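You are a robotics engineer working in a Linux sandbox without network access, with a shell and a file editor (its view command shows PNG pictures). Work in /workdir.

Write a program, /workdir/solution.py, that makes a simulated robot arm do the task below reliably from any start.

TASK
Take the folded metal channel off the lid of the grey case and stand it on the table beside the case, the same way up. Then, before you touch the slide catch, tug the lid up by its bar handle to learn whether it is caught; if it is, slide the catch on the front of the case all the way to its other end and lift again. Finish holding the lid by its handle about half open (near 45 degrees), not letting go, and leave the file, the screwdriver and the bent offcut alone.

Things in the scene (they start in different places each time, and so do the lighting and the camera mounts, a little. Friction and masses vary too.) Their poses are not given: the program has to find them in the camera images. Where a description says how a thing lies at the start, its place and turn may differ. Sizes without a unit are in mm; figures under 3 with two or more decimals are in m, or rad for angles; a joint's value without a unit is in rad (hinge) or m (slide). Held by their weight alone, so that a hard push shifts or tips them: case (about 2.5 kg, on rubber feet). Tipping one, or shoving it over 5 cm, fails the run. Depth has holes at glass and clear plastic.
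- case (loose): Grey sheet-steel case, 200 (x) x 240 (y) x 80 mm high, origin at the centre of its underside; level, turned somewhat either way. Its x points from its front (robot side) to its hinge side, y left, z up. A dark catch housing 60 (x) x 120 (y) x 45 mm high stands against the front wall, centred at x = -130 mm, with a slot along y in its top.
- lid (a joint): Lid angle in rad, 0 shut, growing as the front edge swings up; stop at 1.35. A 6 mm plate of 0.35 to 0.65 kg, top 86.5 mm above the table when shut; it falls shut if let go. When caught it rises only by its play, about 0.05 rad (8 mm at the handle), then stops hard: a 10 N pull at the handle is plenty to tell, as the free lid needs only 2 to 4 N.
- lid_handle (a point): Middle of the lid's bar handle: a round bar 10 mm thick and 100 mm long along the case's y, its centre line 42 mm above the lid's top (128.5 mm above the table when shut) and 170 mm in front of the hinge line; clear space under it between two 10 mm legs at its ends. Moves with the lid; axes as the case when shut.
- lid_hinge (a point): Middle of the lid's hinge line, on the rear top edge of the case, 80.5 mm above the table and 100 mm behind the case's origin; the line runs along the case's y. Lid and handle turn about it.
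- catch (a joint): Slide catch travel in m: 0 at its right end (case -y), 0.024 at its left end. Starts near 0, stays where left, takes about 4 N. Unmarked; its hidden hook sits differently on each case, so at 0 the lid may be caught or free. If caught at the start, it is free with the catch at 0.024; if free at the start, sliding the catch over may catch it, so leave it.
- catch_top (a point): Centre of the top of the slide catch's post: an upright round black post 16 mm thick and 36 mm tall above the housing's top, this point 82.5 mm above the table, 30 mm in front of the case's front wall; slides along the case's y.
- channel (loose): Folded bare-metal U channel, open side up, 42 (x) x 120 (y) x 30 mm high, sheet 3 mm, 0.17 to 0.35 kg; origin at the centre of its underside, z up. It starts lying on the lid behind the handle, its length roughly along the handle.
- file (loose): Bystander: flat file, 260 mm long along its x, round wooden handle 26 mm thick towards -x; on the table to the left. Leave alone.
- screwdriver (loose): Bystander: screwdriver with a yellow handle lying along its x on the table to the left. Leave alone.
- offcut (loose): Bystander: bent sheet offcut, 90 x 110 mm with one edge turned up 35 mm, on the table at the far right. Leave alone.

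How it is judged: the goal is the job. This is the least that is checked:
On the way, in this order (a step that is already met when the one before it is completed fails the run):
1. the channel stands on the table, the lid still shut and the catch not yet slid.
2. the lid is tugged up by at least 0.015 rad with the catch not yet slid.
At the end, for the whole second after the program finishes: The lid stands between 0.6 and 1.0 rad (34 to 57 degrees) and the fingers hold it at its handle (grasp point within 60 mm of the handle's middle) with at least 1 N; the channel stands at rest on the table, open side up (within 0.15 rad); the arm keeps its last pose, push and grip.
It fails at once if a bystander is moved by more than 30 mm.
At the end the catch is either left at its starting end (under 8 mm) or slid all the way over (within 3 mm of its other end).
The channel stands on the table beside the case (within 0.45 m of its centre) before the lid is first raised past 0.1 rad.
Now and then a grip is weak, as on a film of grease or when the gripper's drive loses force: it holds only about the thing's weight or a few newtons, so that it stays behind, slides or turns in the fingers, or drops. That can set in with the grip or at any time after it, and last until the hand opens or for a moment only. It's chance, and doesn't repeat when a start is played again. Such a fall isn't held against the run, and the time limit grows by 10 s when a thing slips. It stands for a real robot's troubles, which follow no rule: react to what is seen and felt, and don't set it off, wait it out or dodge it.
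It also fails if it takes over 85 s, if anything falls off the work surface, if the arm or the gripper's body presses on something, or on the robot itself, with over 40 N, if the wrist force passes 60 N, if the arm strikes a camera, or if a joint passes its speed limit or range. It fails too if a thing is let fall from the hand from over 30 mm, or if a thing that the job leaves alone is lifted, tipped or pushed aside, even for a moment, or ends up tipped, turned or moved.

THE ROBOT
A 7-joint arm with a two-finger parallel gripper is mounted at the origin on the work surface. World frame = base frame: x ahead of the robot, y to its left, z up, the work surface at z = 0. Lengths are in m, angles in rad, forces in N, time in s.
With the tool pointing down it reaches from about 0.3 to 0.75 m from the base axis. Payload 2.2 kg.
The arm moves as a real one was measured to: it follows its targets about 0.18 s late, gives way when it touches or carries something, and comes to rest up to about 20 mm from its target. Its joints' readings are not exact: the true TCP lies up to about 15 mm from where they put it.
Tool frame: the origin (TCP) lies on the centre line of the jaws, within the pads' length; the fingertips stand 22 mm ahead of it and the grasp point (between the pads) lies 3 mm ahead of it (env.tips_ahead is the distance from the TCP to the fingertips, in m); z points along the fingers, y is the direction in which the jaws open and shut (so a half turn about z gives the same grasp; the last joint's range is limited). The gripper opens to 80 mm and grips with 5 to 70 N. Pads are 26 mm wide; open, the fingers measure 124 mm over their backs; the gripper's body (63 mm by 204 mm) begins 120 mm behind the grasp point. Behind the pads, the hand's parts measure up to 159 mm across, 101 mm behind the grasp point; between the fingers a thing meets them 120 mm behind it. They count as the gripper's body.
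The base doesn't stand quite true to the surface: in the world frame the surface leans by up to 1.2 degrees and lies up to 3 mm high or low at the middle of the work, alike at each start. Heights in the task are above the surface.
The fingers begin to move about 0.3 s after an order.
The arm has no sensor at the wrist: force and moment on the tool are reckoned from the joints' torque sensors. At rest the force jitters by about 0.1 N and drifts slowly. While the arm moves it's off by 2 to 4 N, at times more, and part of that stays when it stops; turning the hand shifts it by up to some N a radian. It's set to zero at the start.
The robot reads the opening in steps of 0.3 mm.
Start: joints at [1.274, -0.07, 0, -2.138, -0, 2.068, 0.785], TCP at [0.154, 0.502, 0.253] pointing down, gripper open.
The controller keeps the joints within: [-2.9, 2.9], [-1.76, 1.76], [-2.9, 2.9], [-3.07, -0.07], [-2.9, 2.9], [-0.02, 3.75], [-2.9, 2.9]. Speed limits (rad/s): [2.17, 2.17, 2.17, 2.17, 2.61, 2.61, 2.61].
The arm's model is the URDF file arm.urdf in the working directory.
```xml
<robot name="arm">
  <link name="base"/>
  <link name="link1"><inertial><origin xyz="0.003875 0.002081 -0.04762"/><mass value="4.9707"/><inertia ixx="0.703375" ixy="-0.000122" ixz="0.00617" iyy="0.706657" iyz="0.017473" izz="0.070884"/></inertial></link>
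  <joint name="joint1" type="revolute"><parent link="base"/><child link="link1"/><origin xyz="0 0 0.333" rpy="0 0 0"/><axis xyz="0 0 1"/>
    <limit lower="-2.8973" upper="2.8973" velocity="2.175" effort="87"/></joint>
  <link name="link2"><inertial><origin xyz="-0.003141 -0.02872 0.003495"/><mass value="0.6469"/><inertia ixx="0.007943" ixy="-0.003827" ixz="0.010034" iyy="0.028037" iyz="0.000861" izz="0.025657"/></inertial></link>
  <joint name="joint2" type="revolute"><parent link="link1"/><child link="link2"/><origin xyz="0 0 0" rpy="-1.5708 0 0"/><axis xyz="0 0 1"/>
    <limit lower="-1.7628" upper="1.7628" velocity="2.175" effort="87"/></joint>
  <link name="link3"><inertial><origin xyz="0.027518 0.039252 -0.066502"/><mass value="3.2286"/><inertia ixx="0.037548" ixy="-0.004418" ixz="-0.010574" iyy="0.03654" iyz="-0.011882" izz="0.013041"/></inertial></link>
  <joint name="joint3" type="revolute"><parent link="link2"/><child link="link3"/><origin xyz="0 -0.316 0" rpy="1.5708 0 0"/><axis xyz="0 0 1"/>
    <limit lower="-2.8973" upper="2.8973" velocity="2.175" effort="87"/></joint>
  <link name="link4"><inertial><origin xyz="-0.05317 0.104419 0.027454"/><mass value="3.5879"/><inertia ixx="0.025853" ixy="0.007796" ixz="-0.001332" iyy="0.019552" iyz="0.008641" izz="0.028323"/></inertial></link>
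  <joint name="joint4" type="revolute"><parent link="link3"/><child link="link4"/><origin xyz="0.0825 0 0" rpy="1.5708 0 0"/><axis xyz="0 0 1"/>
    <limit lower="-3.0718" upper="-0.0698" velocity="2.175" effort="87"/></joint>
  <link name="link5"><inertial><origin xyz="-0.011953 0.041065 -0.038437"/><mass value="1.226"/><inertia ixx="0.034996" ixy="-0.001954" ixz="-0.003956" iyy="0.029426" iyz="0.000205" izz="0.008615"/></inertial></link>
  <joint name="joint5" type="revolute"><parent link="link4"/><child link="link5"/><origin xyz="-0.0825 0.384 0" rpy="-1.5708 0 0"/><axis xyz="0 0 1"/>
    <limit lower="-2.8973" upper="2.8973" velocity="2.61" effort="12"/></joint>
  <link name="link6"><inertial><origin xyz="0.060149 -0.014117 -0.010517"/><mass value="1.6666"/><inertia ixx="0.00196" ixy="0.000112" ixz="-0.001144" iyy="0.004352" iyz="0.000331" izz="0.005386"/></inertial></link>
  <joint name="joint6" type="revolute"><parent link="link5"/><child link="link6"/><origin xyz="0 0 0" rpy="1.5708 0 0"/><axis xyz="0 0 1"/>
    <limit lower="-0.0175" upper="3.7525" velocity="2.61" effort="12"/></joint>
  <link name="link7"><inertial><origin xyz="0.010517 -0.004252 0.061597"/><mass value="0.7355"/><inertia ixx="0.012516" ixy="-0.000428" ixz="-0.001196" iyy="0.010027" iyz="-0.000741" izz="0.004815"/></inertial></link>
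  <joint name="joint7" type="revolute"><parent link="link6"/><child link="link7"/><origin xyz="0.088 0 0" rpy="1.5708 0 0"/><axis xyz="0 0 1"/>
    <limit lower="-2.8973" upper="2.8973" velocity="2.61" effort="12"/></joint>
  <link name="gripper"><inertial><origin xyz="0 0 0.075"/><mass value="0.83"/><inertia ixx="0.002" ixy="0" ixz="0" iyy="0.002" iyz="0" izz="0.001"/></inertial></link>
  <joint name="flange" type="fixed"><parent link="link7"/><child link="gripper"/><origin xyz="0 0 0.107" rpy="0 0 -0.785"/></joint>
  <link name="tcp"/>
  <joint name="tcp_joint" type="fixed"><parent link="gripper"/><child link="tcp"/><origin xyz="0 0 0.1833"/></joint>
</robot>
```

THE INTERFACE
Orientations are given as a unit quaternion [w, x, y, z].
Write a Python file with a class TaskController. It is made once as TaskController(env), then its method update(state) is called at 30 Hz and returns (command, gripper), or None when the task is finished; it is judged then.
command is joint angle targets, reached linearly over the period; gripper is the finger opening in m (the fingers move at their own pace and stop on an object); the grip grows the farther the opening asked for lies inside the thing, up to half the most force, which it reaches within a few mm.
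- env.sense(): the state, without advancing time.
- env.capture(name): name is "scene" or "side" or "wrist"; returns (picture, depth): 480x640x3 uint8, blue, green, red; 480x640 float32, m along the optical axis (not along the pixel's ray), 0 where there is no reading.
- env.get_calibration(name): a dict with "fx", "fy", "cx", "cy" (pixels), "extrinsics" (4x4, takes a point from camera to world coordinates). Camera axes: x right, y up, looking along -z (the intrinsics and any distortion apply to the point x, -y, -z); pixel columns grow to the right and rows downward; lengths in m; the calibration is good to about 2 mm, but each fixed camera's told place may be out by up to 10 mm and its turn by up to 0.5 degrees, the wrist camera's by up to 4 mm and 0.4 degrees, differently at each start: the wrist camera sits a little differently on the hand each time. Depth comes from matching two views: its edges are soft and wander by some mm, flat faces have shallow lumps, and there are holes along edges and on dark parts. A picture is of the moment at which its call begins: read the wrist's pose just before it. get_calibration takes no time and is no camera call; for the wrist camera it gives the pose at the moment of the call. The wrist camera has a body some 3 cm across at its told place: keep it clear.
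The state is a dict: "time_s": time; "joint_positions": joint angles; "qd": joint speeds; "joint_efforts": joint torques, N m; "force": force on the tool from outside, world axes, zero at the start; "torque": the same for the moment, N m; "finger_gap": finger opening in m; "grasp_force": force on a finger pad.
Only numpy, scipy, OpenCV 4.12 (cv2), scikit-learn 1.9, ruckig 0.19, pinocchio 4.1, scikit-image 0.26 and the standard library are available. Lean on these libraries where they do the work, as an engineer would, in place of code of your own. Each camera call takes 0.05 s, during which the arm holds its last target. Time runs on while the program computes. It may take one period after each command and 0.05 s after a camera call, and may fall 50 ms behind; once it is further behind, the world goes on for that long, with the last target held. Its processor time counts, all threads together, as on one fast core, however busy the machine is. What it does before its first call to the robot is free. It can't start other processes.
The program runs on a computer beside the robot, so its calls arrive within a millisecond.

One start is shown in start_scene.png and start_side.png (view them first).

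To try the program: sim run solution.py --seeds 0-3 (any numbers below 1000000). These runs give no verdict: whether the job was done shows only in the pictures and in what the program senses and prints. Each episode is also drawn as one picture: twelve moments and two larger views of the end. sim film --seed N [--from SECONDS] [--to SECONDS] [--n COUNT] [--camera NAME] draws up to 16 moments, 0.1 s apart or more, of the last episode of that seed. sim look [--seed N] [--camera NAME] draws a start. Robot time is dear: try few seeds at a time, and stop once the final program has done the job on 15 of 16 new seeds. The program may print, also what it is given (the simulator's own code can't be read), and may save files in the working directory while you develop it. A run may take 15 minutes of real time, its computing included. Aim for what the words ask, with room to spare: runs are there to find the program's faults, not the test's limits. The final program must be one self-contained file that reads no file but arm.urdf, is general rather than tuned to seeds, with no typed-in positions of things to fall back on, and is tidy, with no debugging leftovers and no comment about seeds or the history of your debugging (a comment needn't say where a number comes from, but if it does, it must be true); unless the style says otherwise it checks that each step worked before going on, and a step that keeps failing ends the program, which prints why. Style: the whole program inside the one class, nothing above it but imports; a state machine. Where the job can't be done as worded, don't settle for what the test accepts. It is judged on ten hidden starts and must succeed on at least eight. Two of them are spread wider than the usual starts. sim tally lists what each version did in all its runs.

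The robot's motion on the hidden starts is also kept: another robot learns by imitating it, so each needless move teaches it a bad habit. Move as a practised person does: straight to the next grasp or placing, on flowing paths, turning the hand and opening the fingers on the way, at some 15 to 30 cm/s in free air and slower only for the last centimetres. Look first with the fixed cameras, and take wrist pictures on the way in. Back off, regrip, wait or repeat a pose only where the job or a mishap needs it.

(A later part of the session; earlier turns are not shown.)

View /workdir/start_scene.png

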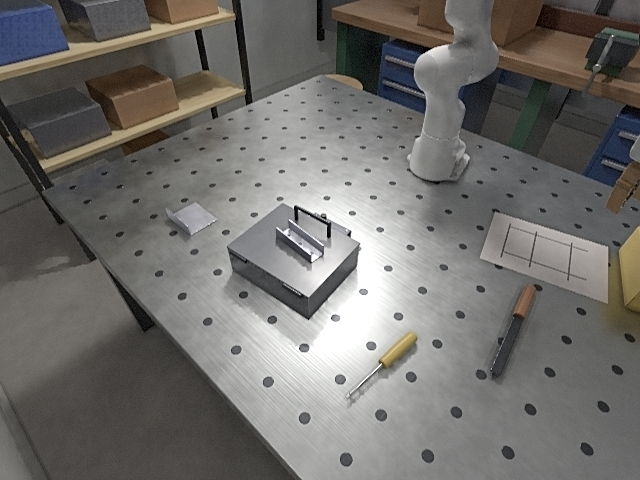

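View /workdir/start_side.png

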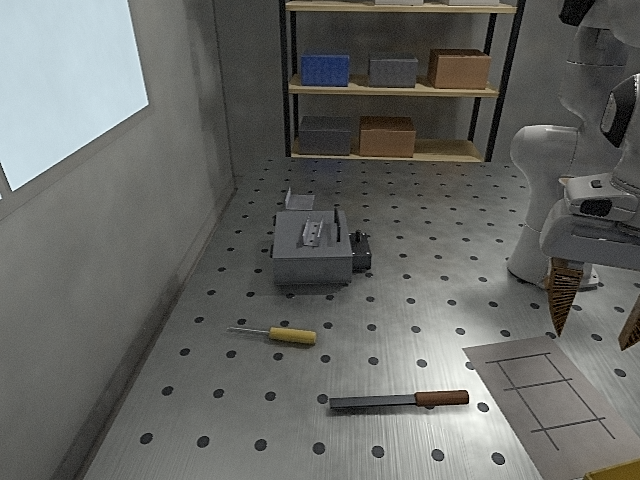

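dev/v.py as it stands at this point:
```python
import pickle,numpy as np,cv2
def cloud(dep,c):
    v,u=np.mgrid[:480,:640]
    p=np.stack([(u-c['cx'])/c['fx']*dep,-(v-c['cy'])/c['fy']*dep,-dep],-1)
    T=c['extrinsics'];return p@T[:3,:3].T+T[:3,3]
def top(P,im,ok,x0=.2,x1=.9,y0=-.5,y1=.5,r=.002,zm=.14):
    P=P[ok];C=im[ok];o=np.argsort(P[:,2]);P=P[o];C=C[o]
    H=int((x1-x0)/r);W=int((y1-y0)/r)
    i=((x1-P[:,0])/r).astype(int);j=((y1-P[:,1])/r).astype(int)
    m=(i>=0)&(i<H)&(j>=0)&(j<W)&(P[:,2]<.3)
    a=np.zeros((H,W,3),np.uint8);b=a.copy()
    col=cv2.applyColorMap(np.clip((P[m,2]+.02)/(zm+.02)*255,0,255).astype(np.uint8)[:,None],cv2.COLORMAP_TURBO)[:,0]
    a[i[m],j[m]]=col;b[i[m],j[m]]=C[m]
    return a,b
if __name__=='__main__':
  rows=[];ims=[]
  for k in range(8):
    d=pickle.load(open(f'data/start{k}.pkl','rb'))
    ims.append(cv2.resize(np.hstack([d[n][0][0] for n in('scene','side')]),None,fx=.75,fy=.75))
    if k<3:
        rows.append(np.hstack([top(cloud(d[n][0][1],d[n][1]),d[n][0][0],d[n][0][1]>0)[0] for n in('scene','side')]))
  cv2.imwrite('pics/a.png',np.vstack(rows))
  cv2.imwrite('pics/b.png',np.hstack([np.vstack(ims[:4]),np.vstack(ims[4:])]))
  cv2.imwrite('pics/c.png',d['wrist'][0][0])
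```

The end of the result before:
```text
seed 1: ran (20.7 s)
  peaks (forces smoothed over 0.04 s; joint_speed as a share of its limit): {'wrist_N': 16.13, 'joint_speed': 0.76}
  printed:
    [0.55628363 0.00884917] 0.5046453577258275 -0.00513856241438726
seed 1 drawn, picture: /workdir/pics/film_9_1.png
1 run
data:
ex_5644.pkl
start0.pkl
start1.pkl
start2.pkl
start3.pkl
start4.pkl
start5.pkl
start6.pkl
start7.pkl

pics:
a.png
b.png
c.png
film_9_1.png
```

```bash
cd /workdir; cat > dev/e.py <<'E'
import pickle,numpy as np,cv2,sys
sys.path.insert(0,'dev')
from v import *
np.set_printoptions(precision=1,suppress=True,linewidth=200)
L,Pc=pickle.load(open('data/ex_5644.pkl','rb'))
for l in L[::5]:
    print('%.2f'%l['time_s'],l['ref'][:3]*1e3,(l['x']-l['ref'][:3])*1e3,(l['joint_positions']-l['qr'])*1e3,l['force'],'%.1f %.1f %.1f'%(l['grip']*1e3,l['finger_gap']*1e3,l['grasp_force']))
ims=[];tp=[]
for (im,dep),c,st,(x,R) in Pc[2:]:
    T=c['extrinsics'];print((R.T@(T[:3,3]-x))*1e3, R[:,2]*1e3)
    dc=cv2.applyColorMap(np.clip((cloud(dep,c)[...,2]+.02)/.17*255,0,255).astype(np.uint8),cv2.COLORMAP_TURBO);dc[dep==0]=0
    ims.append(np.vstack([im,dc]))
cv2.imwrite('pics/a.png',np.hstack(ims[:3]));cv2.imwrite('pics/b.png',np.hstack(ims[3:6]))
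E
python dev/e.py
```

View /workdir/pics/a.png

View /workdir/pics/b.png

View /workdir/pics/film_9_1.png

```text
0.00 [153.4 501.5 249.1] [-0.  0. -0.] [  0.    5.9   0.    8.6   0.  -10.2   0. ] [0. 0. 0.] 80.0 80.4 0.0
0.27 [154.9 499.8 249.1] [-1.6  1.5 -0.5] [  3.8   9.7  -0.   12.    0.  -10.8   7. ] [-0.2  0.9  0.1] 80.0 80.4 0.0
0.43 [161.9 492.2 249.1] [-8.9  8.  -2.2] [ 21.  26.  -0.  27.   0. -13.  39.] [0.  1.8 0.4] 80.0 80.4 0.0
0.60 [177.  475.9 249.2] [-21.   21.5  -4.3] [ 52.1  56.8  -0.   57.3   0.  -17.  101. ] [-0.4  1.2 -0.3] 80.0 80.1 0.0
0.77 [201.  450.  249.2] [-31.2  37.5  -7.7] [ 84.9  95.3  -0.   91.9   0.  -20.6 160.6] [-0.3  2.7 -0.1] 80.0 80.1 0.0
0.93 [233.5 414.8 249.3] [-39.   51.2  -8.7] [117.6 117.   -0.3 110.4   0.  -21.6 217.5] [-1.4  2.3 -0.9] 80.0 80.1 0.0
1.10 [272.9 372.2 249.4] [-45.4  60.9  -7.5] [150.1 114.3  -1.2 106.3   0.  -21.4 269.9] [ 0.4  2.2 -0.9] 80.0 80.1 0.0
1.27 [316.8 324.7 249.5] [-49.8  66.1  -6.1] [176.   89.   -2.5  80.5   0.  -20.1 309.7] [-0.   2.3 -0.2] 80.0 80.1 0.0
1.43 [362.6 275.2 249.6] [-51.9  66.7  -5.5] [187.5  47.7  -3.8  39.1   0.  -18.1 327.6] [ 0.5  3.2 -0.3] 80.0 80.1 0.0
1.60 [407.1 227.  249.7] [-51.7  63.2  -5.3] [180.4   1.9  -4.7  -7.    0.  -14.7 319.3] [ 2.   2.8 -0. ] 80.0 80.1 0.0
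1.77 [447.6 183.2 249.8] [-52.   54.1  -4.8] [156.8 -50.6  -5.4 -61.8   0.   -3.9 287. ] [ 2.   3.3 -1.3] 80.0 80.1 0.0
1.93 [481.6 146.4 249.9] [-51.7  42.7  -4. ] [ 124.5  -91.3   -5.6 -106.7    0.     8.   239. ] [ 2.4  3.5 -0.9] 80.0 80.1 0.0
2.10 [507.4 118.5 249.9] [-44.9  32.6  -3.4] [  91.7  -96.3   -5.6 -115.2    0.    15.2  185. ] [ 2.1  3.9 -0.5] 80.0 80.1 0.0
2.27 [524.2 100.3 250. ] [-33.2  22.3  -4.6] [ 61.1 -75.9  -5.6 -99.3   0.   21.6 130.4] [ 2.   3.8 -0.4] 80.0 80.1 0.0
2.43 [532.7  91.1 250. ] [-20.5  12.2  -6.5] [ 35.1 -46.6  -5.6 -72.2   0.   25.4  81.2] [ 1.9  4.5 -0.3] 80.0 80.1 0.0
2.60 [535.   88.6 250. ] [-10.    4.6  -7.6] [ 17.1 -21.2  -5.6 -46.    0.   26.6  44.6] [ 2.2  4.9 -1.1] 80.0 80.1 0.0
2.82 [535.7  87.4 249.4] [-4.8  3.2 -7. ] [ 13.   -9.2  -5.6 -30.6   0.   25.3  29.4] [ 1.5  5.4 -1.1] 80.0 80.1 0.0
2.98 [543.2  73.8 241.6] [-11.8  16.6   1. ] [ 39.1 -31.3  -5.6 -36.3   0.    9.6  53.5] [ 0.7  5.2 -0.5] 80.0 80.1 0.0
3.15 [557.5  48.1 226.9] [-24.4  34.6  12.7] [ 73.5 -70.   -5.6 -52.5   0.  -18.2  85.6] [2.4 7.  0.2] 80.0 80.1 0.0
3.32 [569.8  25.8 214.1] [-27.6  33.6  14.9] [ 69.6 -82.   -5.6 -62.6   0.  -26.2  81.6] [1.7 5.8 1.1] 80.0 80.1 0.0
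3.48 [573.8  18.6 210. ] [-18.2  13.7   3.3] [ 31.4 -46.6  -5.6 -49.3   0.   -7.2  45.8] [ 3.4  4.7 -0.8] 80.0 80.1 0.0
3.70 [573.8  18.5 210. ] [-9.1 -0.4 -8.6] [  5.5  -4.3  -5.6 -25.3   0.    4.2  21.8] [ 2.2  4.3 -1.5] 80.0 80.1 0.0
3.87 [573.8  18.5 210. ] [-7.3  0.2 -8. ] [  5.5  -1.2  -4.5 -20.    0.    4.2  21.7] [ 1.4  5.2 -0.9] 80.0 80.1 0.0
4.03 [573.8  18.5 210. ] [-6.4  0.4 -7.1] [  5.5  -1.2  -4.3 -17.9   0.    4.2  21.7] [ 1.4  4.9 -0.6] 80.0 80.1 0.0
4.20 [573.8  18.5 210. ] [-6.3  0.4 -7. ] [  5.5  -1.2  -4.3 -17.8   0.    4.2  21.7] [ 1.5  4.9 -0.8] 80.0 80.1 0.0
4.37 [573.8  18.5 210. ] [-6.3  0.4 -7. ] [  5.5  -1.2  -4.3 -17.8   0.    4.2  21.7] [ 1.4  5.  -0.9] 80.0 80.1 0.0
4.53 [573.8  18.5 210. ] [-6.3  0.4 -7. ] [  5.5  -1.2  -4.3 -17.8   0.    4.2  21.7] [ 1.3  4.9 -1. ] 80.0 80.1 0.0
4.75 [572.3  17.7 209.6] [-4.8  1.2 -6.6] [  6.8   2.8  -4.3 -11.5   0.    1.9  23.1] [ 1.4  5.  -1. ] 80.0 80.1 0.0
4.92 [560.9  11.4 206.7] [ 6.5  7.5 -3.8] [ 17.4  32.5  -4.3  35.2   0.  -15.1  33.6] [ 1.4  4.9 -0.9] 80.0 80.1 0.0
5.08 [539.3  -0.5 201.2] [26.4 18.   0.2] [ 36.3  87.   -4.3 116.2   0.  -45.1  51.1] [3.1 5.8 0.3] 80.0 80.1 0.0
5.25 [515.6 -13.6 195.2] [37.7 21.3 -1.1] [ 44.7 124.6  -4.3 159.    0.  -58.4  59. ] [ 3.9  5.8 -0.1] 80.0 80.1 0.0
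5.42 [499.6 -22.5 191.2] [32.  15.1 -3.8] [ 35.4 114.3  -4.3 135.3   0.  -49.2  50.5] [ 4.   4.1 -0.6] 80.0 80.1 0.0
5.58 [495. -25. 190.] [15.6  6.2 -6. ] [ 17.9  71.9  -4.3  75.5   0.  -32.   33.7] [ 2.4  3.6 -0.2] 80.0 80.1 0.0
5.75 [495. -25. 190.] [ 4.2  2.7 -6.7] [ 10.   39.5  -4.3  33.8   0.  -20.4  25.6] [3.7 3.8 0.2] 80.0 80.1 0.0
5.92 [495. -25. 190.] [ 1.6  2.8 -6.7] [ 10.   31.   -4.3  23.2  -0.  -16.5  25.5] [ 3.1  4.1 -0.2] 80.0 80.1 0.0
6.08 [495. -25. 190.] [ 1.6  2.8 -6.9] [ 10.   31.   -4.3  22.4   0.  -15.4  25.5] [ 3.1  4.3 -0.1] 80.0 80.1 0.0
6.25 [495. -25. 190.] [ 1.6  2.8 -6.9] [ 10.   31.   -4.3  22.4   0.  -15.2  25.5] [ 2.6  4.5 -0.2] 80.0 80.1 0.0
6.47 [494.9 -25.1 190. ] [ 1.8  2.9 -6.9] [ 10.2  31.3  -4.3  22.9   0.  -15.4  21.4] [ 2.4  4.5 -0.4] 40.0 80.1 0.0
6.63 [492.8 -26.2 189.6] [ 3.8  4.  -6.5] [ 12.7  36.6  -4.3  29.9   0.  -17.3 -38.2] [ 2.8  4.5 -0.2] 40.0 80.1 0.0
6.80 [487.2 -29.3 188.5] [ 8.6  6.  -6.2] [  17.4   50.1   -4.3   46.6    0.   -21.2 -179.2] [ 4.6  4.8 -0.1] 40.0 73.9 0.0
6.97 [478.3 -34.2 186.8] [14.   7.9 -6.1] [  22.2   66.1   -4.3   64.9    0.   -25.  -310. ] [ 4.6  4.2 -0.1] 40.0 57.5 0.0
7.13 [467.7 -40.1 184.8] [17.6  9.5 -5.8] [  26.8   76.6   -4.3   76.6    0.   -27.1 -392.6] [2.7 2.9 0.4] 40.0 42.0 0.0
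7.30 [457.2 -45.9 182.8] [18.3  9.8 -5.4] [  28.5   78.5   -4.3   77.9    0.   -26.7 -405.7] [ 1.8  1.5 -1.2] 40.0 40.0 0.0
7.47 [448.9 -50.5 181.2] [16.   8.5 -5.5] [  26.    72.    -4.3   69.     0.   -23.9 -346.1] [ 0.1  0.1 -0.6] 40.0 40.0 0.0
7.63 [444.  -53.2 180.3] [11.3  6.1 -5.9] [  20.2   59.6   -4.3   53.1    0.   -19.7 -233.3] [ 0.5 -0.8  0.1] 40.0 40.0 0.0
7.80 [442.5 -54.  180. ] [ 6.1  3.6 -6.5] [  13.6   45.7   -4.3   35.8    0.   -15.5 -110.1] [-2.3 -0.3 -0.1] 40.0 40.0 0.0
7.97 [442.5 -54.  180. ] [ 3.   2.2 -6.8] [  9.7  36.9  -4.3  25.3   0.  -12.8 -38.2] [-1.5 -1.5  0.4] 40.0 40.0 0.0
8.13 [442.5 -54.  180. ] [ 2.3  2.  -6.8] [  9.   34.9  -4.3  22.7   0.  -11.8 -20.2] [-2.3 -0.   0.8] 40.0 40.0 0.0
8.30 [442.5 -54.  180. ] [ 2.3  2.  -6.9] [  9.   34.9  -4.3  22.6   0.  -11.6 -16.5] [-2.5 -0.   0.9] 40.0 40.0 0.0
8.47 [442.5 -54.  180. ] [ 2.4  2.  -6.9] [  9.   34.9  -4.3  22.6   0.  -11.5 -15.8] [-2.6 -0.   0.8] 40.0 40.0 0.0
8.68 [442.6 -54.  180. ] [ 2.3  2.  -6.9] [  9.1  34.6  -4.3  22.3   0.  -11.5 -14.3] [-2.7 -0.   0.8] 0.0 40.0 0.0
8.85 [445.4 -55.6 180.3] [-0.5  3.6 -7.2] [ 11.8  26.2  -4.3  12.7   0.  -10.2  33.2] [-2.8  0.   1. ] 0.0 40.0 0.0
9.02 [454.5 -60.6 181.2] [-9.1  8.5 -7.9] [ 20.1  -1.   -4.3 -18.8   0.   -4.1 176.9] [-2.9 -1.  -0.2] 0.0 36.7 0.0
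9.18 [470.  -69.2 182.8] [-22.8  15.3  -8.5] [ 30.2 -46.9  -4.3 -72.1   0.    9.3 327.2] [-2.9  0.9 -0.9] 0.0 20.9 0.0
9.35 [489.7 -80.  184.8] [-33.5  19.   -5.6] [  33.   -92.4   -4.3 -119.3   -0.    23.2  429.2] [-3.3  0.7 -0.3] 0.0 4.2 0.0
9.52 [509.7 -91.  186.8] [-35.3  19.   -3.8] [  30.3 -108.4   -4.3 -140.     0.    40.3  457.1] [-1.6  1.5 -0.1] 0.0 0.6 0.0
9.68 [ 526.3 -100.1  188.5] [-30.   16.3  -4.7] [  25.   -95.9   -4.3 -134.5    0.    54.9  404.8] [0.9 1.6 0.4] 0.0 0.6 0.0
9.85 [ 536.8 -105.9  189.6] [-21.7  11.9  -6.2] [  18.7  -67.4   -4.3 -106.     0.    53.   288.9] [ 1.   2.5 -0.3] 0.0 0.6 0.0
10.02 [ 540.7 -108.   190. ] [-12.    7.2  -6.8] [ 13.  -35.4  -4.3 -67.3   0.   42.9 151.4] [1.7 4.2 0.2] 0.0 0.6 0.0
10.18 [ 540.9 -108.2  190. ] [-5.1  4.4 -7. ] [ 10.4 -13.1  -4.3 -38.7   0.   34.2  58.1] [ 3.4  4.5 -0.2] 0.0 0.6 0.0
10.35 [ 540.9 -108.2  190. ] [-3.1  4.  -6.9] [ 10.4  -6.8  -4.3 -30.1   0.   30.8  32.3] [ 1.7  4.1 -0.1] 0.0 0.6 0.0
10.52 [ 540.9 -108.2  190. ] [-3.   3.9 -6.6] [ 10.4  -6.7  -4.3 -29.2   0.   29.8  27.2] [2.3 4.9 0.3] 0.0 0.6 0.0
10.68 [ 540.9 -108.2  190. ] [-3.   3.9 -6.6] [ 10.4  -6.7  -4.3 -29.1   0.   29.7  26.2] [ 2.3  4.8 -0.1] 0.0 0.6 0.0
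10.85 [ 540.9 -108.2  190. ] [-3.   3.9 -6.6] [ 10.4  -6.8  -4.3 -29.1   0.   29.6  26. ] [2.5 4.7 0.1] 0.0 0.6 0.0
11.07 [ 540.9 -108.2  184.3] [-3.   3.9 -0.9] [ 10.4 -14.   -4.3 -22.7   0.   15.9  26. ] [ 2.6  4.8 -0.1] 0.0 0.6 0.0
11.23 [ 540.9 -108.2  166.8] [-3.4  4.  15. ] [ 10.4 -35.   -4.3  -4.4   0.  -26.3  26. ] [2.1 3.4 0.6] 0.0 0.6 0.0
11.40 [ 540.9 -108.2  146.5] [-4.5  4.2 25.3] [ 10.4 -46.2  -4.3  13.5   0.  -67.9  26. ] [2.4 3.9 1.9] 0.0 0.6 0.0
11.57 [ 540.9 -108.2  135.9] [-2.6  3.8 16.3] [ 10.4 -26.7  -4.3  14.6   0.  -53.1  26. ] [3.7 4.3 0.1] 0.0 0.6 0.0
11.73 [ 540.9 -108.2  135. ] [-2.2  3.7 -1. ] [ 10.4   4.7  -4.3   7.9   0.  -20.3  25.9] [ 3.5  4.6 -1.3] 0.0 0.6 0.0
11.90 [ 540.9 -108.2  135. ] [-2.1  3.7 -6.2] [ 10.4  15.1  -4.3   7.5   0.  -12.1  25.9] [2.7 3.1 0.2] 0.0 0.6 0.0
12.07 [ 540.9 -108.2  135. ] [-1.9  3.7 -6.1] [ 10.4  15.1  -4.3   7.5   0.  -11.3  25.9] [3.  2.7 0.8] 0.0 0.6 0.0
12.23 [ 540.9 -108.2  135. ] [-1.9  3.6 -6.1] [ 10.4  15.1  -4.3   7.5   0.  -11.2  25.9] [2.9 3.  0.7] 0.0 0.6 0.0
12.40 [ 540.9 -108.2  135. ] [-1.9  3.6 -6.1] [ 10.4  15.1  -4.3   7.5   0.  -11.2  25.9] [2.8 2.8 0.6] 0.0 0.6 0.0
12.62 [ 540.9 -108.2  135. ] [-1.9  3.6 -6.1] [ 10.4  15.1  -4.3   7.5   0.  -11.3  25.9] [2.8 3.  1.1] 0.0 0.6 0.0
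12.78 [ 540.9 -108.2  134.9] [-1.9  3.6 -6. ] [ 10.4  15.   -4.3   7.6   0.  -11.4  25.9] [2.5 3.1 1. ] 0.0 0.6 0.0
12.95 [ 540.9 -108.2  134.7] [-1.9  3.7 -5.8] [ 10.4  14.7  -4.3   7.7   0.  -11.9  25.9] [2.6 3.2 1.2] 0.0 0.6 0.0
13.12 [ 540.9 -108.2  134.4] [-1.9  3.6 -5.5] [ 10.4  14.1  -4.3   8.    0.  -12.7  25.9] [2.7 3.1 1.1] 0.0 0.6 0.0
13.28 [ 540.9 -108.2  133.8] [-1.9  3.6 -5. ] [ 10.4  13.2  -4.3   8.4   0.  -13.9  25.9] [2.7 3.3 1.2] 0.0 0.6 0.0
13.45 [ 540.9 -108.2  133.1] [-1.8  3.6 -4.2] [ 10.4  12.   -4.3   8.9   0.  -15.4  25.9] [2.8 3.3 1.5] 0.0 0.6 0.0
13.62 [ 540.9 -108.2  132.1] [-1.7  3.6 -3.2] [ 10.4  10.4  -4.3   9.6   0.  -17.3  25.9] [2.7 3.4 1.1] 0.0 0.6 0.0
13.78 [ 540.9 -108.2  130.9] [-1.5  3.6 -2. ] [ 10.4   8.4  -4.3  10.4   0.  -19.7  25.9] [2.9 3.7 0.6] 0.0 0.6 0.0
13.95 [ 540.9 -108.2  129.5] [-1.5  3.6 -0.7] [ 10.4   6.   -4.3  10.8   0.  -21.8  25.9] [2.7 4.  0.3] 0.0 0.6 0.0
14.12 [ 540.9 -108.2  127.8] [-1.8  3.6  0.2] [ 10.4   3.5  -4.3   9.8   0.  -22.9  25.9] [2.9 4.3 0.7] 0.0 0.6 0.0
14.28 [ 540.9 -108.2  125.9] [-1.9  3.7  0.6] [ 10.4   2.3  -4.3   9.3   0.  -23.4  25.9] [2.3 4.5 0.6] 0.0 0.6 0.0
14.45 [ 540.9 -108.2  123.7] [-1.9  3.7  0.8] [ 10.4   1.9  -4.3   9.3   0.  -23.9  25.9] [ 2.   4.5 -0. ] 0.0 0.6 0.0
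14.62 [ 540.9 -108.2  121.3] [-1.9  3.6  1. ] [ 10.4   1.5  -4.3   9.5   0.  -24.4  25.9] [2.8 4.9 0. ] 0.0 0.6 0.0
14.78 [ 540.9 -108.2  118.7] [-1.9  3.6  1.3] [ 10.4   1.   -4.3   9.7   0.  -25.   25.9] [2.9 4.2 0.7] 0.0 0.6 0.0
14.95 [ 540.9 -108.2  116. ] [-1.9  3.6  1.5] [ 10.4   0.5  -4.3   9.7   0.  -25.5  25.9] [2.1 4.9 1. ] 0.0 0.6 0.1
15.12 [ 540.9 -108.2  113. ] [-1.8  3.6  3.9] [ 10.4  -3.5  -4.3  11.1   0.  -30.7  25.9] [1.  3.7 4.7] 0.0 0.6 1.9
15.28 [ 540.9 -108.2  109.9] [-1.8  3.6  6.8] [ 10.4  -9.   -4.3  12.4   0.  -37.1  25.9] [0.8 4.1 5.3] 0.0 0.6 2.5
15.45 [ 540.9 -108.2  106.8] [-1.8  3.6  9.8] [ 10.4 -14.7  -4.3  13.3   0.  -43.1  25.9] [0.4 4.  7.7] 0.0 0.6 3.6
15.62 [ 540.9 -108.2  103.5] [-1.8  3.6 12.9] [ 10.4 -20.6  -4.3  14.2   0.  -49.4  25.9] [-0.6  4.   9.6] 0.0 0.6 4.7
15.78 [ 540.9 -108.2  100.2] [-1.7  3.6 16.1] [ 10.4 -26.7  -4.3  15.1   0.  -55.8  25.9] [-1.6  4.5 11.7] 0.0 0.6 5.8
15.95 [ 540.9 -108.2   97.5] [-1.7  3.6 18.6] [ 10.4 -31.7  -4.3  15.6   0.  -60.7  25.9] [-2.7  4.7 14.1] 0.0 0.6 7.0
16.12 [ 540.9 -108.2   97.5] [-1.7  3.6 18.5] [ 10.4 -31.7  -4.3  15.3   0.  -60.1  25.9] [-3.5  4.6 15.7] 0.0 0.6 7.7
16.28 [ 540.9 -108.2   97.5] [-1.7  3.6 18.5] [ 10.4 -31.7  -4.3  15.3   0.  -60.1  25.9] [-3.5  4.5 15.7] 0.0 0.6 7.7
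16.45 [ 540.9 -108.2   97.5] [-1.7  3.6 18.5] [ 10.4 -31.7  -4.3  15.3   0.  -60.1  25.9] [-3.5  4.5 15.8] 0.0 0.6 7.7
16.62 [ 540.9 -108.2   97.5] [-1.7  3.6 18.5] [ 10.4 -31.7  -4.3  15.3   0.  -60.1  25.9] [-3.5  4.6 15.8] 0.0 0.6 7.7
16.83 [ 540.9 -108.2   97.8] [-1.7  3.6 18.2] [ 10.4 -31.2  -4.3  15.1   0.  -59.4  25.9] [-3.6  4.5 15.8] 0.0 0.6 7.7
17.00 [ 540.9 -108.2   99.4] [-1.7  3.6 16.6] [ 10.4 -28.3  -4.3  14.4   0.  -55.8  25.9] [-3.6  4.6 15.9] 0.0 0.6 7.7
17.17 [ 540.9 -108.2  102.9] [-1.7  3.6 13. ] [ 10.4 -21.7  -4.3  12.8   0.  -47.5  25.9] [-3.6  4.5 15.9] 0.0 0.6 7.7
17.33 [ 540.9 -108.2  108.5] [-1.7  3.6  7.6] [ 10.4 -11.8  -4.3  10.    0.  -34.6  25.9] [-3.5  4.6 13.7] 0.0 0.6 6.7
17.50 [ 540.9 -108.2  115.7] [-1.6  3.6  0.7] [ 10.4   0.5  -4.3   6.1   0.  -17.9  25.9] [-3.   4.5 10.6] 0.0 0.6 5.2
17.67 [ 540.9 -108.2  123.8] [-1.4  3.5 -7. ] [10.4 13.8 -4.3  1.2  0.   0.9 25.9] [-2.1  4.7  6.3] 0.0 0.6 3.1
17.83 [ 540.9 -108.2  131.8] [ -1.2   3.5 -14.6] [10.4 26.4 -4.3 -4.2  0.  19.8 25.9] [1.3 5.2 1.8] 0.0 0.6 0.7
18.00 [ 540.9 -108.2  139. ] [ -0.7   3.4 -20.3] [10.4 35.4 -4.3 -9.5  0.  36.7 25.9] [ 1.7  4.4 -0.6] 0.0 0.6 0.0
18.17 [ 540.9 -108.2  144.6] [  0.9   3.1 -20.6] [ 10.4  34.9  -4.3 -13.1   0.   47.2  25.9] [ 2.4  3.6 -0.7] 0.0 0.6 0.0
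18.33 [ 540.9 -108.2  148.1] [  1.1   3.1 -17.3] [ 10.4  28.3  -4.3 -13.    0.   42.7  25.9] [ 2.   3.7 -0.7] 0.0 0.6 0.0
18.50 [ 540.9 -108.2  149.7] [  1.1   3.1 -13.9] [ 10.4  21.6  -4.3 -12.    0.   36.1  25.9] [ 1.9  4.3 -1.2] 0.0 0.6 0.0
18.67 [ 540.9 -108.2  150. ] [  1.    3.1 -11.9] [ 10.4  18.1  -4.3 -11.3   0.   32.2  25.9] [ 3.4  3.9 -1.2] 0.0 0.6 0.0
18.83 [ 540.9 -108.2  150. ] [  0.9   3.1 -11.7] [ 10.4  17.6  -4.3 -11.2   0.   31.4  25.9] [ 3.3  3.7 -1.5] 0.0 0.6 0.0
19.00 [ 540.9 -108.2  150. ] [  0.9   3.1 -11.7] [ 10.4  17.6  -4.3 -11.2   0.   31.3  25.9] [ 3.4  3.4 -1.5] 0.0 0.6 0.0
19.17 [ 540.9 -108.2  150. ] [  0.9   3.1 -11.7] [ 10.4  17.6  -4.3 -11.2   0.   31.3  25.9] [ 3.3  3.3 -1.5] 0.0 0.6 0.0
19.33 [ 540.9 -108.2  150. ] [  0.9   3.1 -11.7] [ 10.4  17.6  -4.3 -11.2   0.   31.3  25.9] [ 3.4  3.3 -1.5] 0.0 0.6 0.0
[  66.    -2.1 -164. ] [    2.8     0.6 -1000. ]
[  66.    -2.1 -164. ] [ -12.2   -1.  -999.9]
[  66.    -2.1 -164. ] [ -12.3   -0.9 -999.9]
[  66.    -2.1 -164. ] [ -23.8    1.3 -999.7]
[  66.    -2.1 -164. ] [ -23.5    3.5 -999.7]
[  66.    -2.1 -164. ] [    7.1    -1.7 -1000. ]
[  66.    -2.1 -164. ] [ -18.6    2.9 -999.8]
[  66.    -2.1 -164. ] [ -13.     1.7 -999.9]
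```

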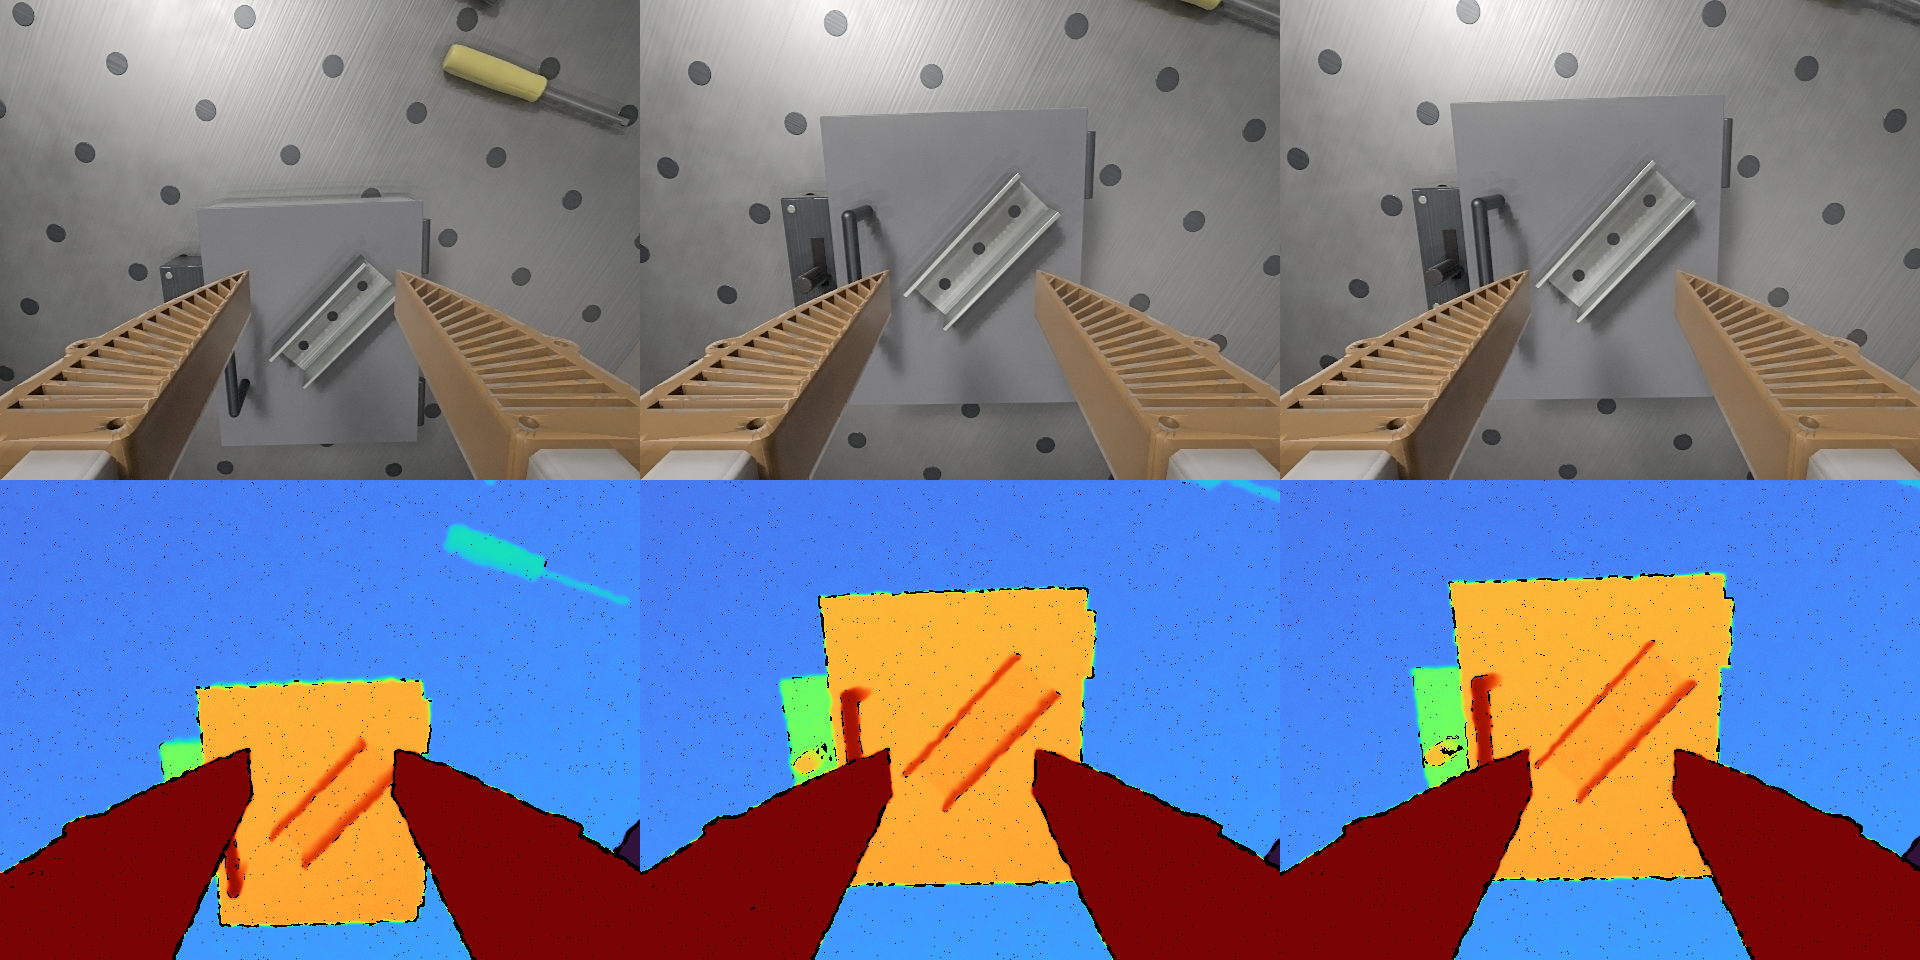

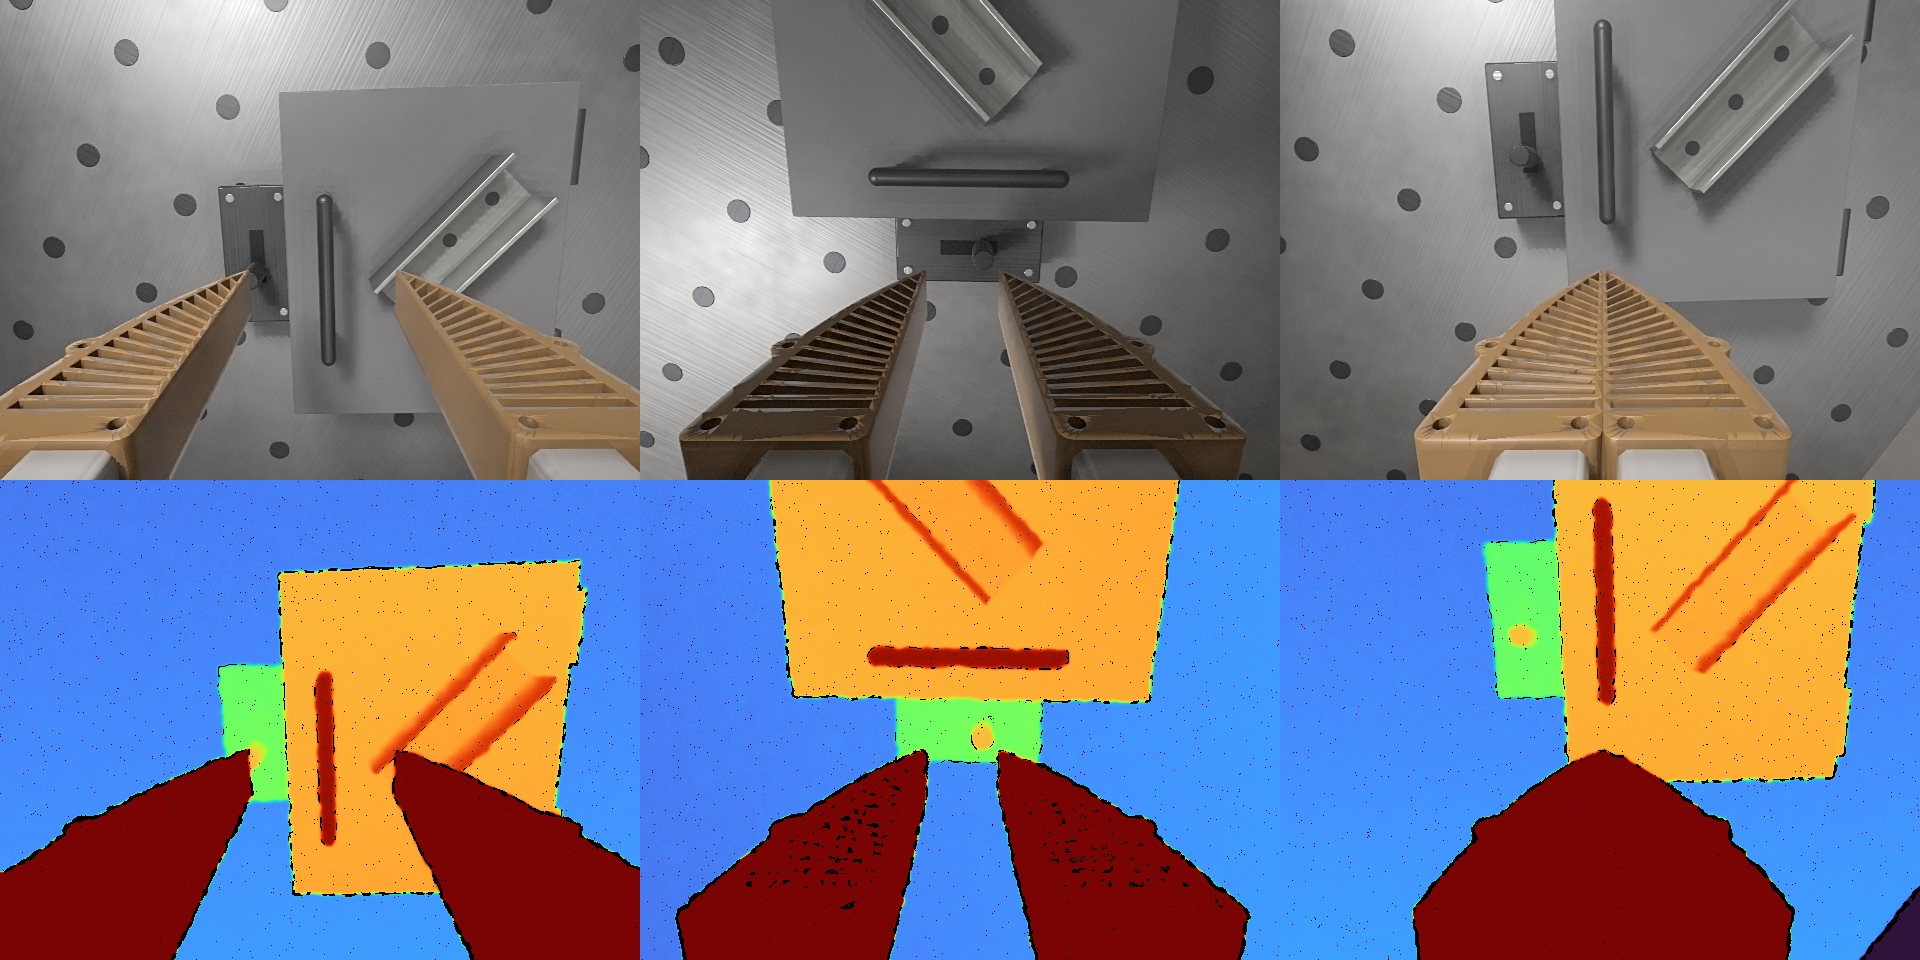

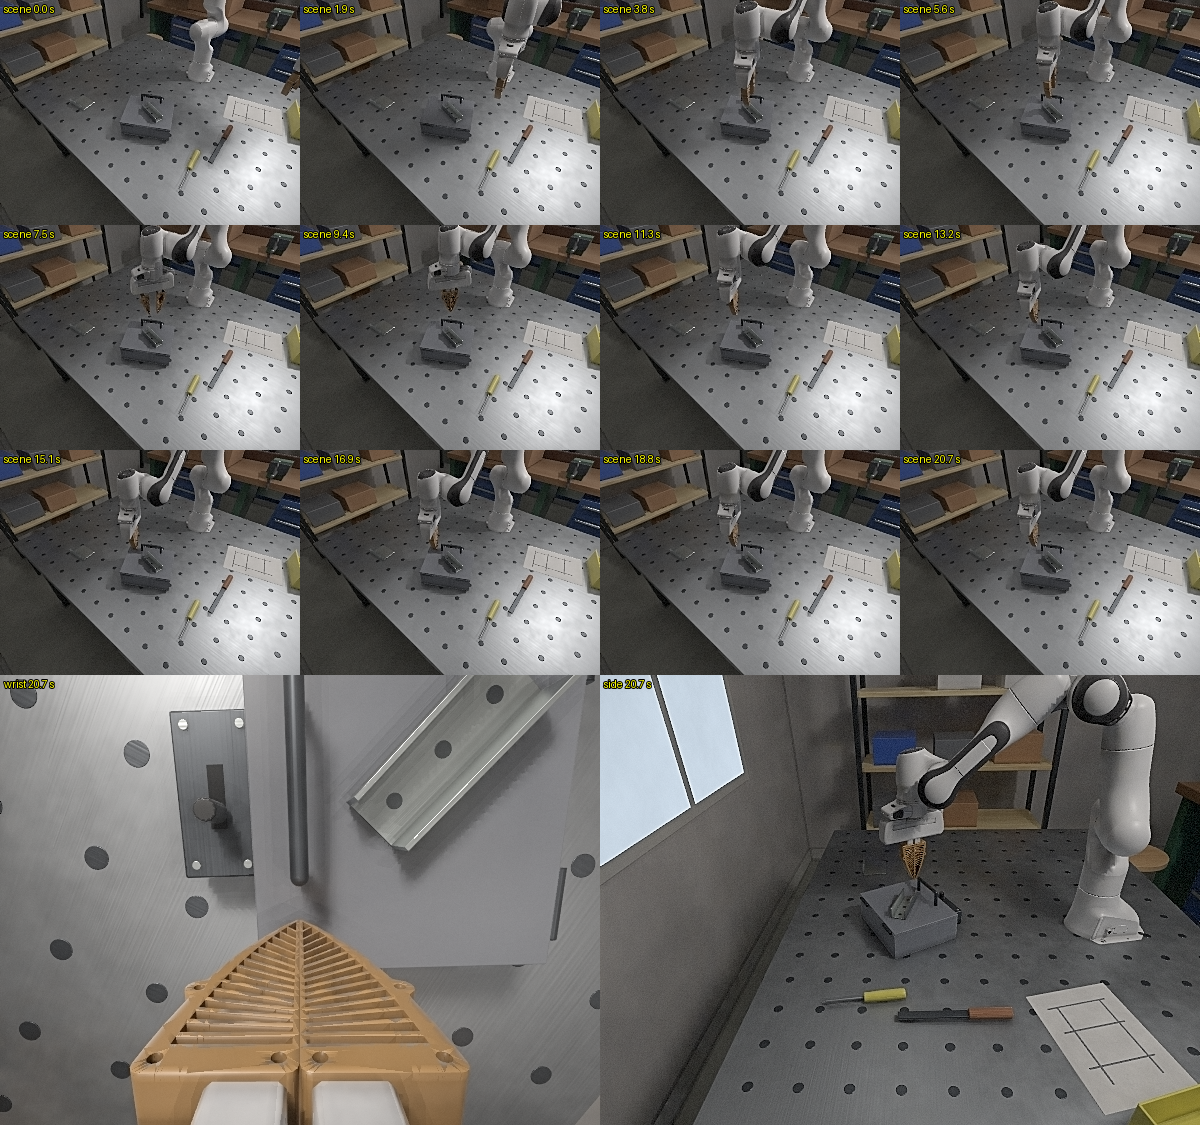

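```bash
cd /workdir; cat > dev/e2.py <<'E'
import pickle,numpy as np,cv2,sys
from scipy.optimize import least_squares
sys.path.insert(0,'dev')
from v import *
np.set_printoptions(precision=1,suppress=True,linewidth=200)
L,Pc=pickle.load(open('data/ex_5644.pkl','rb'))
t=np.array([l['time_s'] for l in L]);Q=np.array([l['joint_positions'] for l in L]);R=np.array([l['qr'] for l in L])
m=(t<14.9)
tt=np.arange(0,14.9,.005)
for j in (0,1,3,5,6):
    def sim(p):
        d,tau,band,b=p;u=np.interp(tt-d,t+1/30,R[:,j])+b;q=Q[0,j];o=[]
        for x in u:
            e=x-q;q+=.005/tau*np.sign(e)*max(abs(e)-band,0);o.append(q)
        return np.interp(t[m],tt,o)-Q[m,j]
    r=least_squares(sim,[.05,.1,.01,0],x_scale=[.1,.1,.01,.01]);print(j,r.x*1e3,r.fun.std()*1e3)
for (im,dep),c,st,(x,Rm) in Pc[2:]:
    P=cloud(dep,c);ok=dep>0
    def pl(m):
        Qq=P[m];A=np.c_[Qq[:,:2]-[.556,.009],np.ones(len(Qq))];k=np.ones(len(A),bool)
        for th in(.006,.003,.002,.002):
            cc=np.linalg.lstsq(A[k],Qq[k,2],rcond=None)[0];k=abs(Qq[:,2]-A@cc)<th
        return cc
    a=pl(ok&(abs(P[...,2])<.025));b=pl(ok&(abs(P[...,2]-.092)<.012))
    h=P[...,2]-((P[...,:2]-[.556,.009])@b[:2]+b[2])
    cs,sn=np.cos(.5046),np.sin(.5046);U=(P[...,:2]-[.556,.009])@np.array([[cs,-sn],[sn,cs]])
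    T=(P-x)@Rm
    nf=ok&(T[...,2]>.026)
    hm=nf&(h>.038)&(h<.055)&(abs(U[...,0]+.07)<.025)&(abs(U[...,1])<.07)
    pm=nf&(abs(h+.004)<.006)&(abs(U[...,0]+.13)<.018)&(abs(U[...,1])<.04)
    lm=nf&(abs(h)<.004)
    print('table',a*1e3,'lid',b*1e3,'bar',np.median(U[hm],0)*1e3,np.percentile(U[hm][:,1],[.5,99.5])*1e3,np.median(h[hm])*1e3,'post',U[pm].mean(0)*1e3,'lid',np.percentile(U[lm],[.5,99.5],axis=0).ravel()*1e3)
    f=ok&(T[...,2]<.03)&(abs(T[...,0])<.03)&(abs(T[...,1])<.08)
    if st['finger_gap']>.07 and st['time_s']<3 or st['time_s']>12:
      for z in (.02,.015,.01,0,-.02,-.04,-.06):
        g=f&(abs(T[...,2]-z)<.002)
        for sg in(1,-1):
            gg=g&(T[...,1]*sg>0)
            if gg.sum():print('   ',z,sg,gg.sum(),np.percentile(T[gg][:,0],[2,50,98])*1e3,np.percentile(T[gg][:,1],[2,50,98])*1e3)
E
python dev/e2.py 2>&1 | grep -v -i warn
```

```text
  e=x-q;q+=.005/tau*np.sign(e)*max(abs(e)-band,0);o.append(q)
  return _methods._mean(a, axis=axis, dtype=dtype,
  ret = um.true_divide(
0 [170.7   2.    5.    5. ] 2.0810555632882046
1 [173.9 103.5  13.5  18.1] 6.273654329533246
3 [109.9 153.2  18.3  -2.8] 6.432987252639698
5 [113.6 118.4  19.8  10.9] 7.139216997973987
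6 [92.  94.8 21.5  3.1] 3.7681888035998656
table [12.2 -9.9 11.2] lid [ 12.1 -10.   98.1] bar [-64.5 -28.6] [-58.8  65.6] 45.51239588436764 post [-131.4   33.8] lid [ -92.8 -121.   105.9  117.2]
    0.02 1 25 [-20.9   3.    9.7] [37.9 38.7 63.7]
    0.02 -1 31 [-24.    2.7  10.3] [-69.3 -44.6 -43.5]
    0.015 1 50 [-15.6   1.   11.2] [36.9 37.9 53.5]
    0.015 -1 58 [-26.4  -1.1  11.2] [-70.9 -43.4 -42.4]
    0.01 1 116 [-19.3   4.5  11.5] [36.7 37.7 61.1]
    0.01 -1 100 [-15.2   4.2  11.6] [-55.2 -42.8 -42. ]
    0 1 171 [-16.7   6.3  12.1] [36.5 37.8 57.8]
    0 -1 142 [-20.1   7.3  11.7] [-63.4 -42.9 -41.8]
    -0.02 1 318 [-13.3   9.6  11.9] [36.8 44.9 62.3]
    -0.02 -1 301 [-14.2   9.   11.5] [-66.4 -46.5 -41.6]
    -0.04 1 545 [-13.8  10.2  12.2] [36.9 45.9 68.4]
    -0.04 -1 528 [-15.2  10.   11.7] [-71.9 -52.8 -42. ]
    -0.06 1 1014 [-10.9  11.   12.4] [36.9 50.1 74.2]
    -0.06 -1 981 [-12.2  10.6  12. ] [-78.3 -53.2 -41.7]
table [ 11.5 -12.5  10.2] lid [ 11.8 -12.5  97. ] bar [-66.4  29.5] [-1.5 50.7] 45.73137006593441 post [-125.4  -14.8] lid [ -95.  -121.5  103.   116.5]
table [ 11.4 -12.8  10. ] lid [ 11.6 -12.9  96.8] bar [-66.4  25.7] [-6.3 51.1] 45.59010157679185 post [-126.   -14.7] lid [ -95.3 -121.3  103.   116.2]
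table [ 10.4 -13.6  10.2] lid [ 10.8 -13.7  97. ] bar [-68.3   2.7] [-54.5  51.7] 45.96895137552767 post [-124.3  -13.1] lid [ -96.5 -120.6  102.2  117.4]
table [  7.2 -11.1  10.3] lid [ 9.1 -9.9 97.3] bar [-67.    0.9] [-50.6  54.4] 46.032938137813595 post [-126.    -9.9] lid [ -95.7 -117.7   33.9  120.6]
table [  8.9 -16.9   8.4] lid [  8.7 -15.4  95.4] bar [-69.9   1.5] [-55.2  49.9] 45.98068769443281 post [-128.7  -16. ] lid [ -97.9 -121.2  101.8   76.5]
Traceback (most recent call last):
  File "/workdir/dev/e2.py", line 32, in <module>
    print('table',a*1e3,'lid',b*1e3,'bar',np.median(U[hm],0)*1e3,np.percentile(U[hm][:,1],[.5,99.5])*1e3,np.median(h[hm])*1e3,'post',U[pm].mean(0)*1e3,'lid',np.percentile(U[lm],[.5,99.5],axis=0).ravel()*1e3)
                                                                 ~~~~~~~~~~~~~^^^^^^^^^^^^^^^^^^^^^^
IndexError: index -1 is out of bounds for axis 0 with size 0
```

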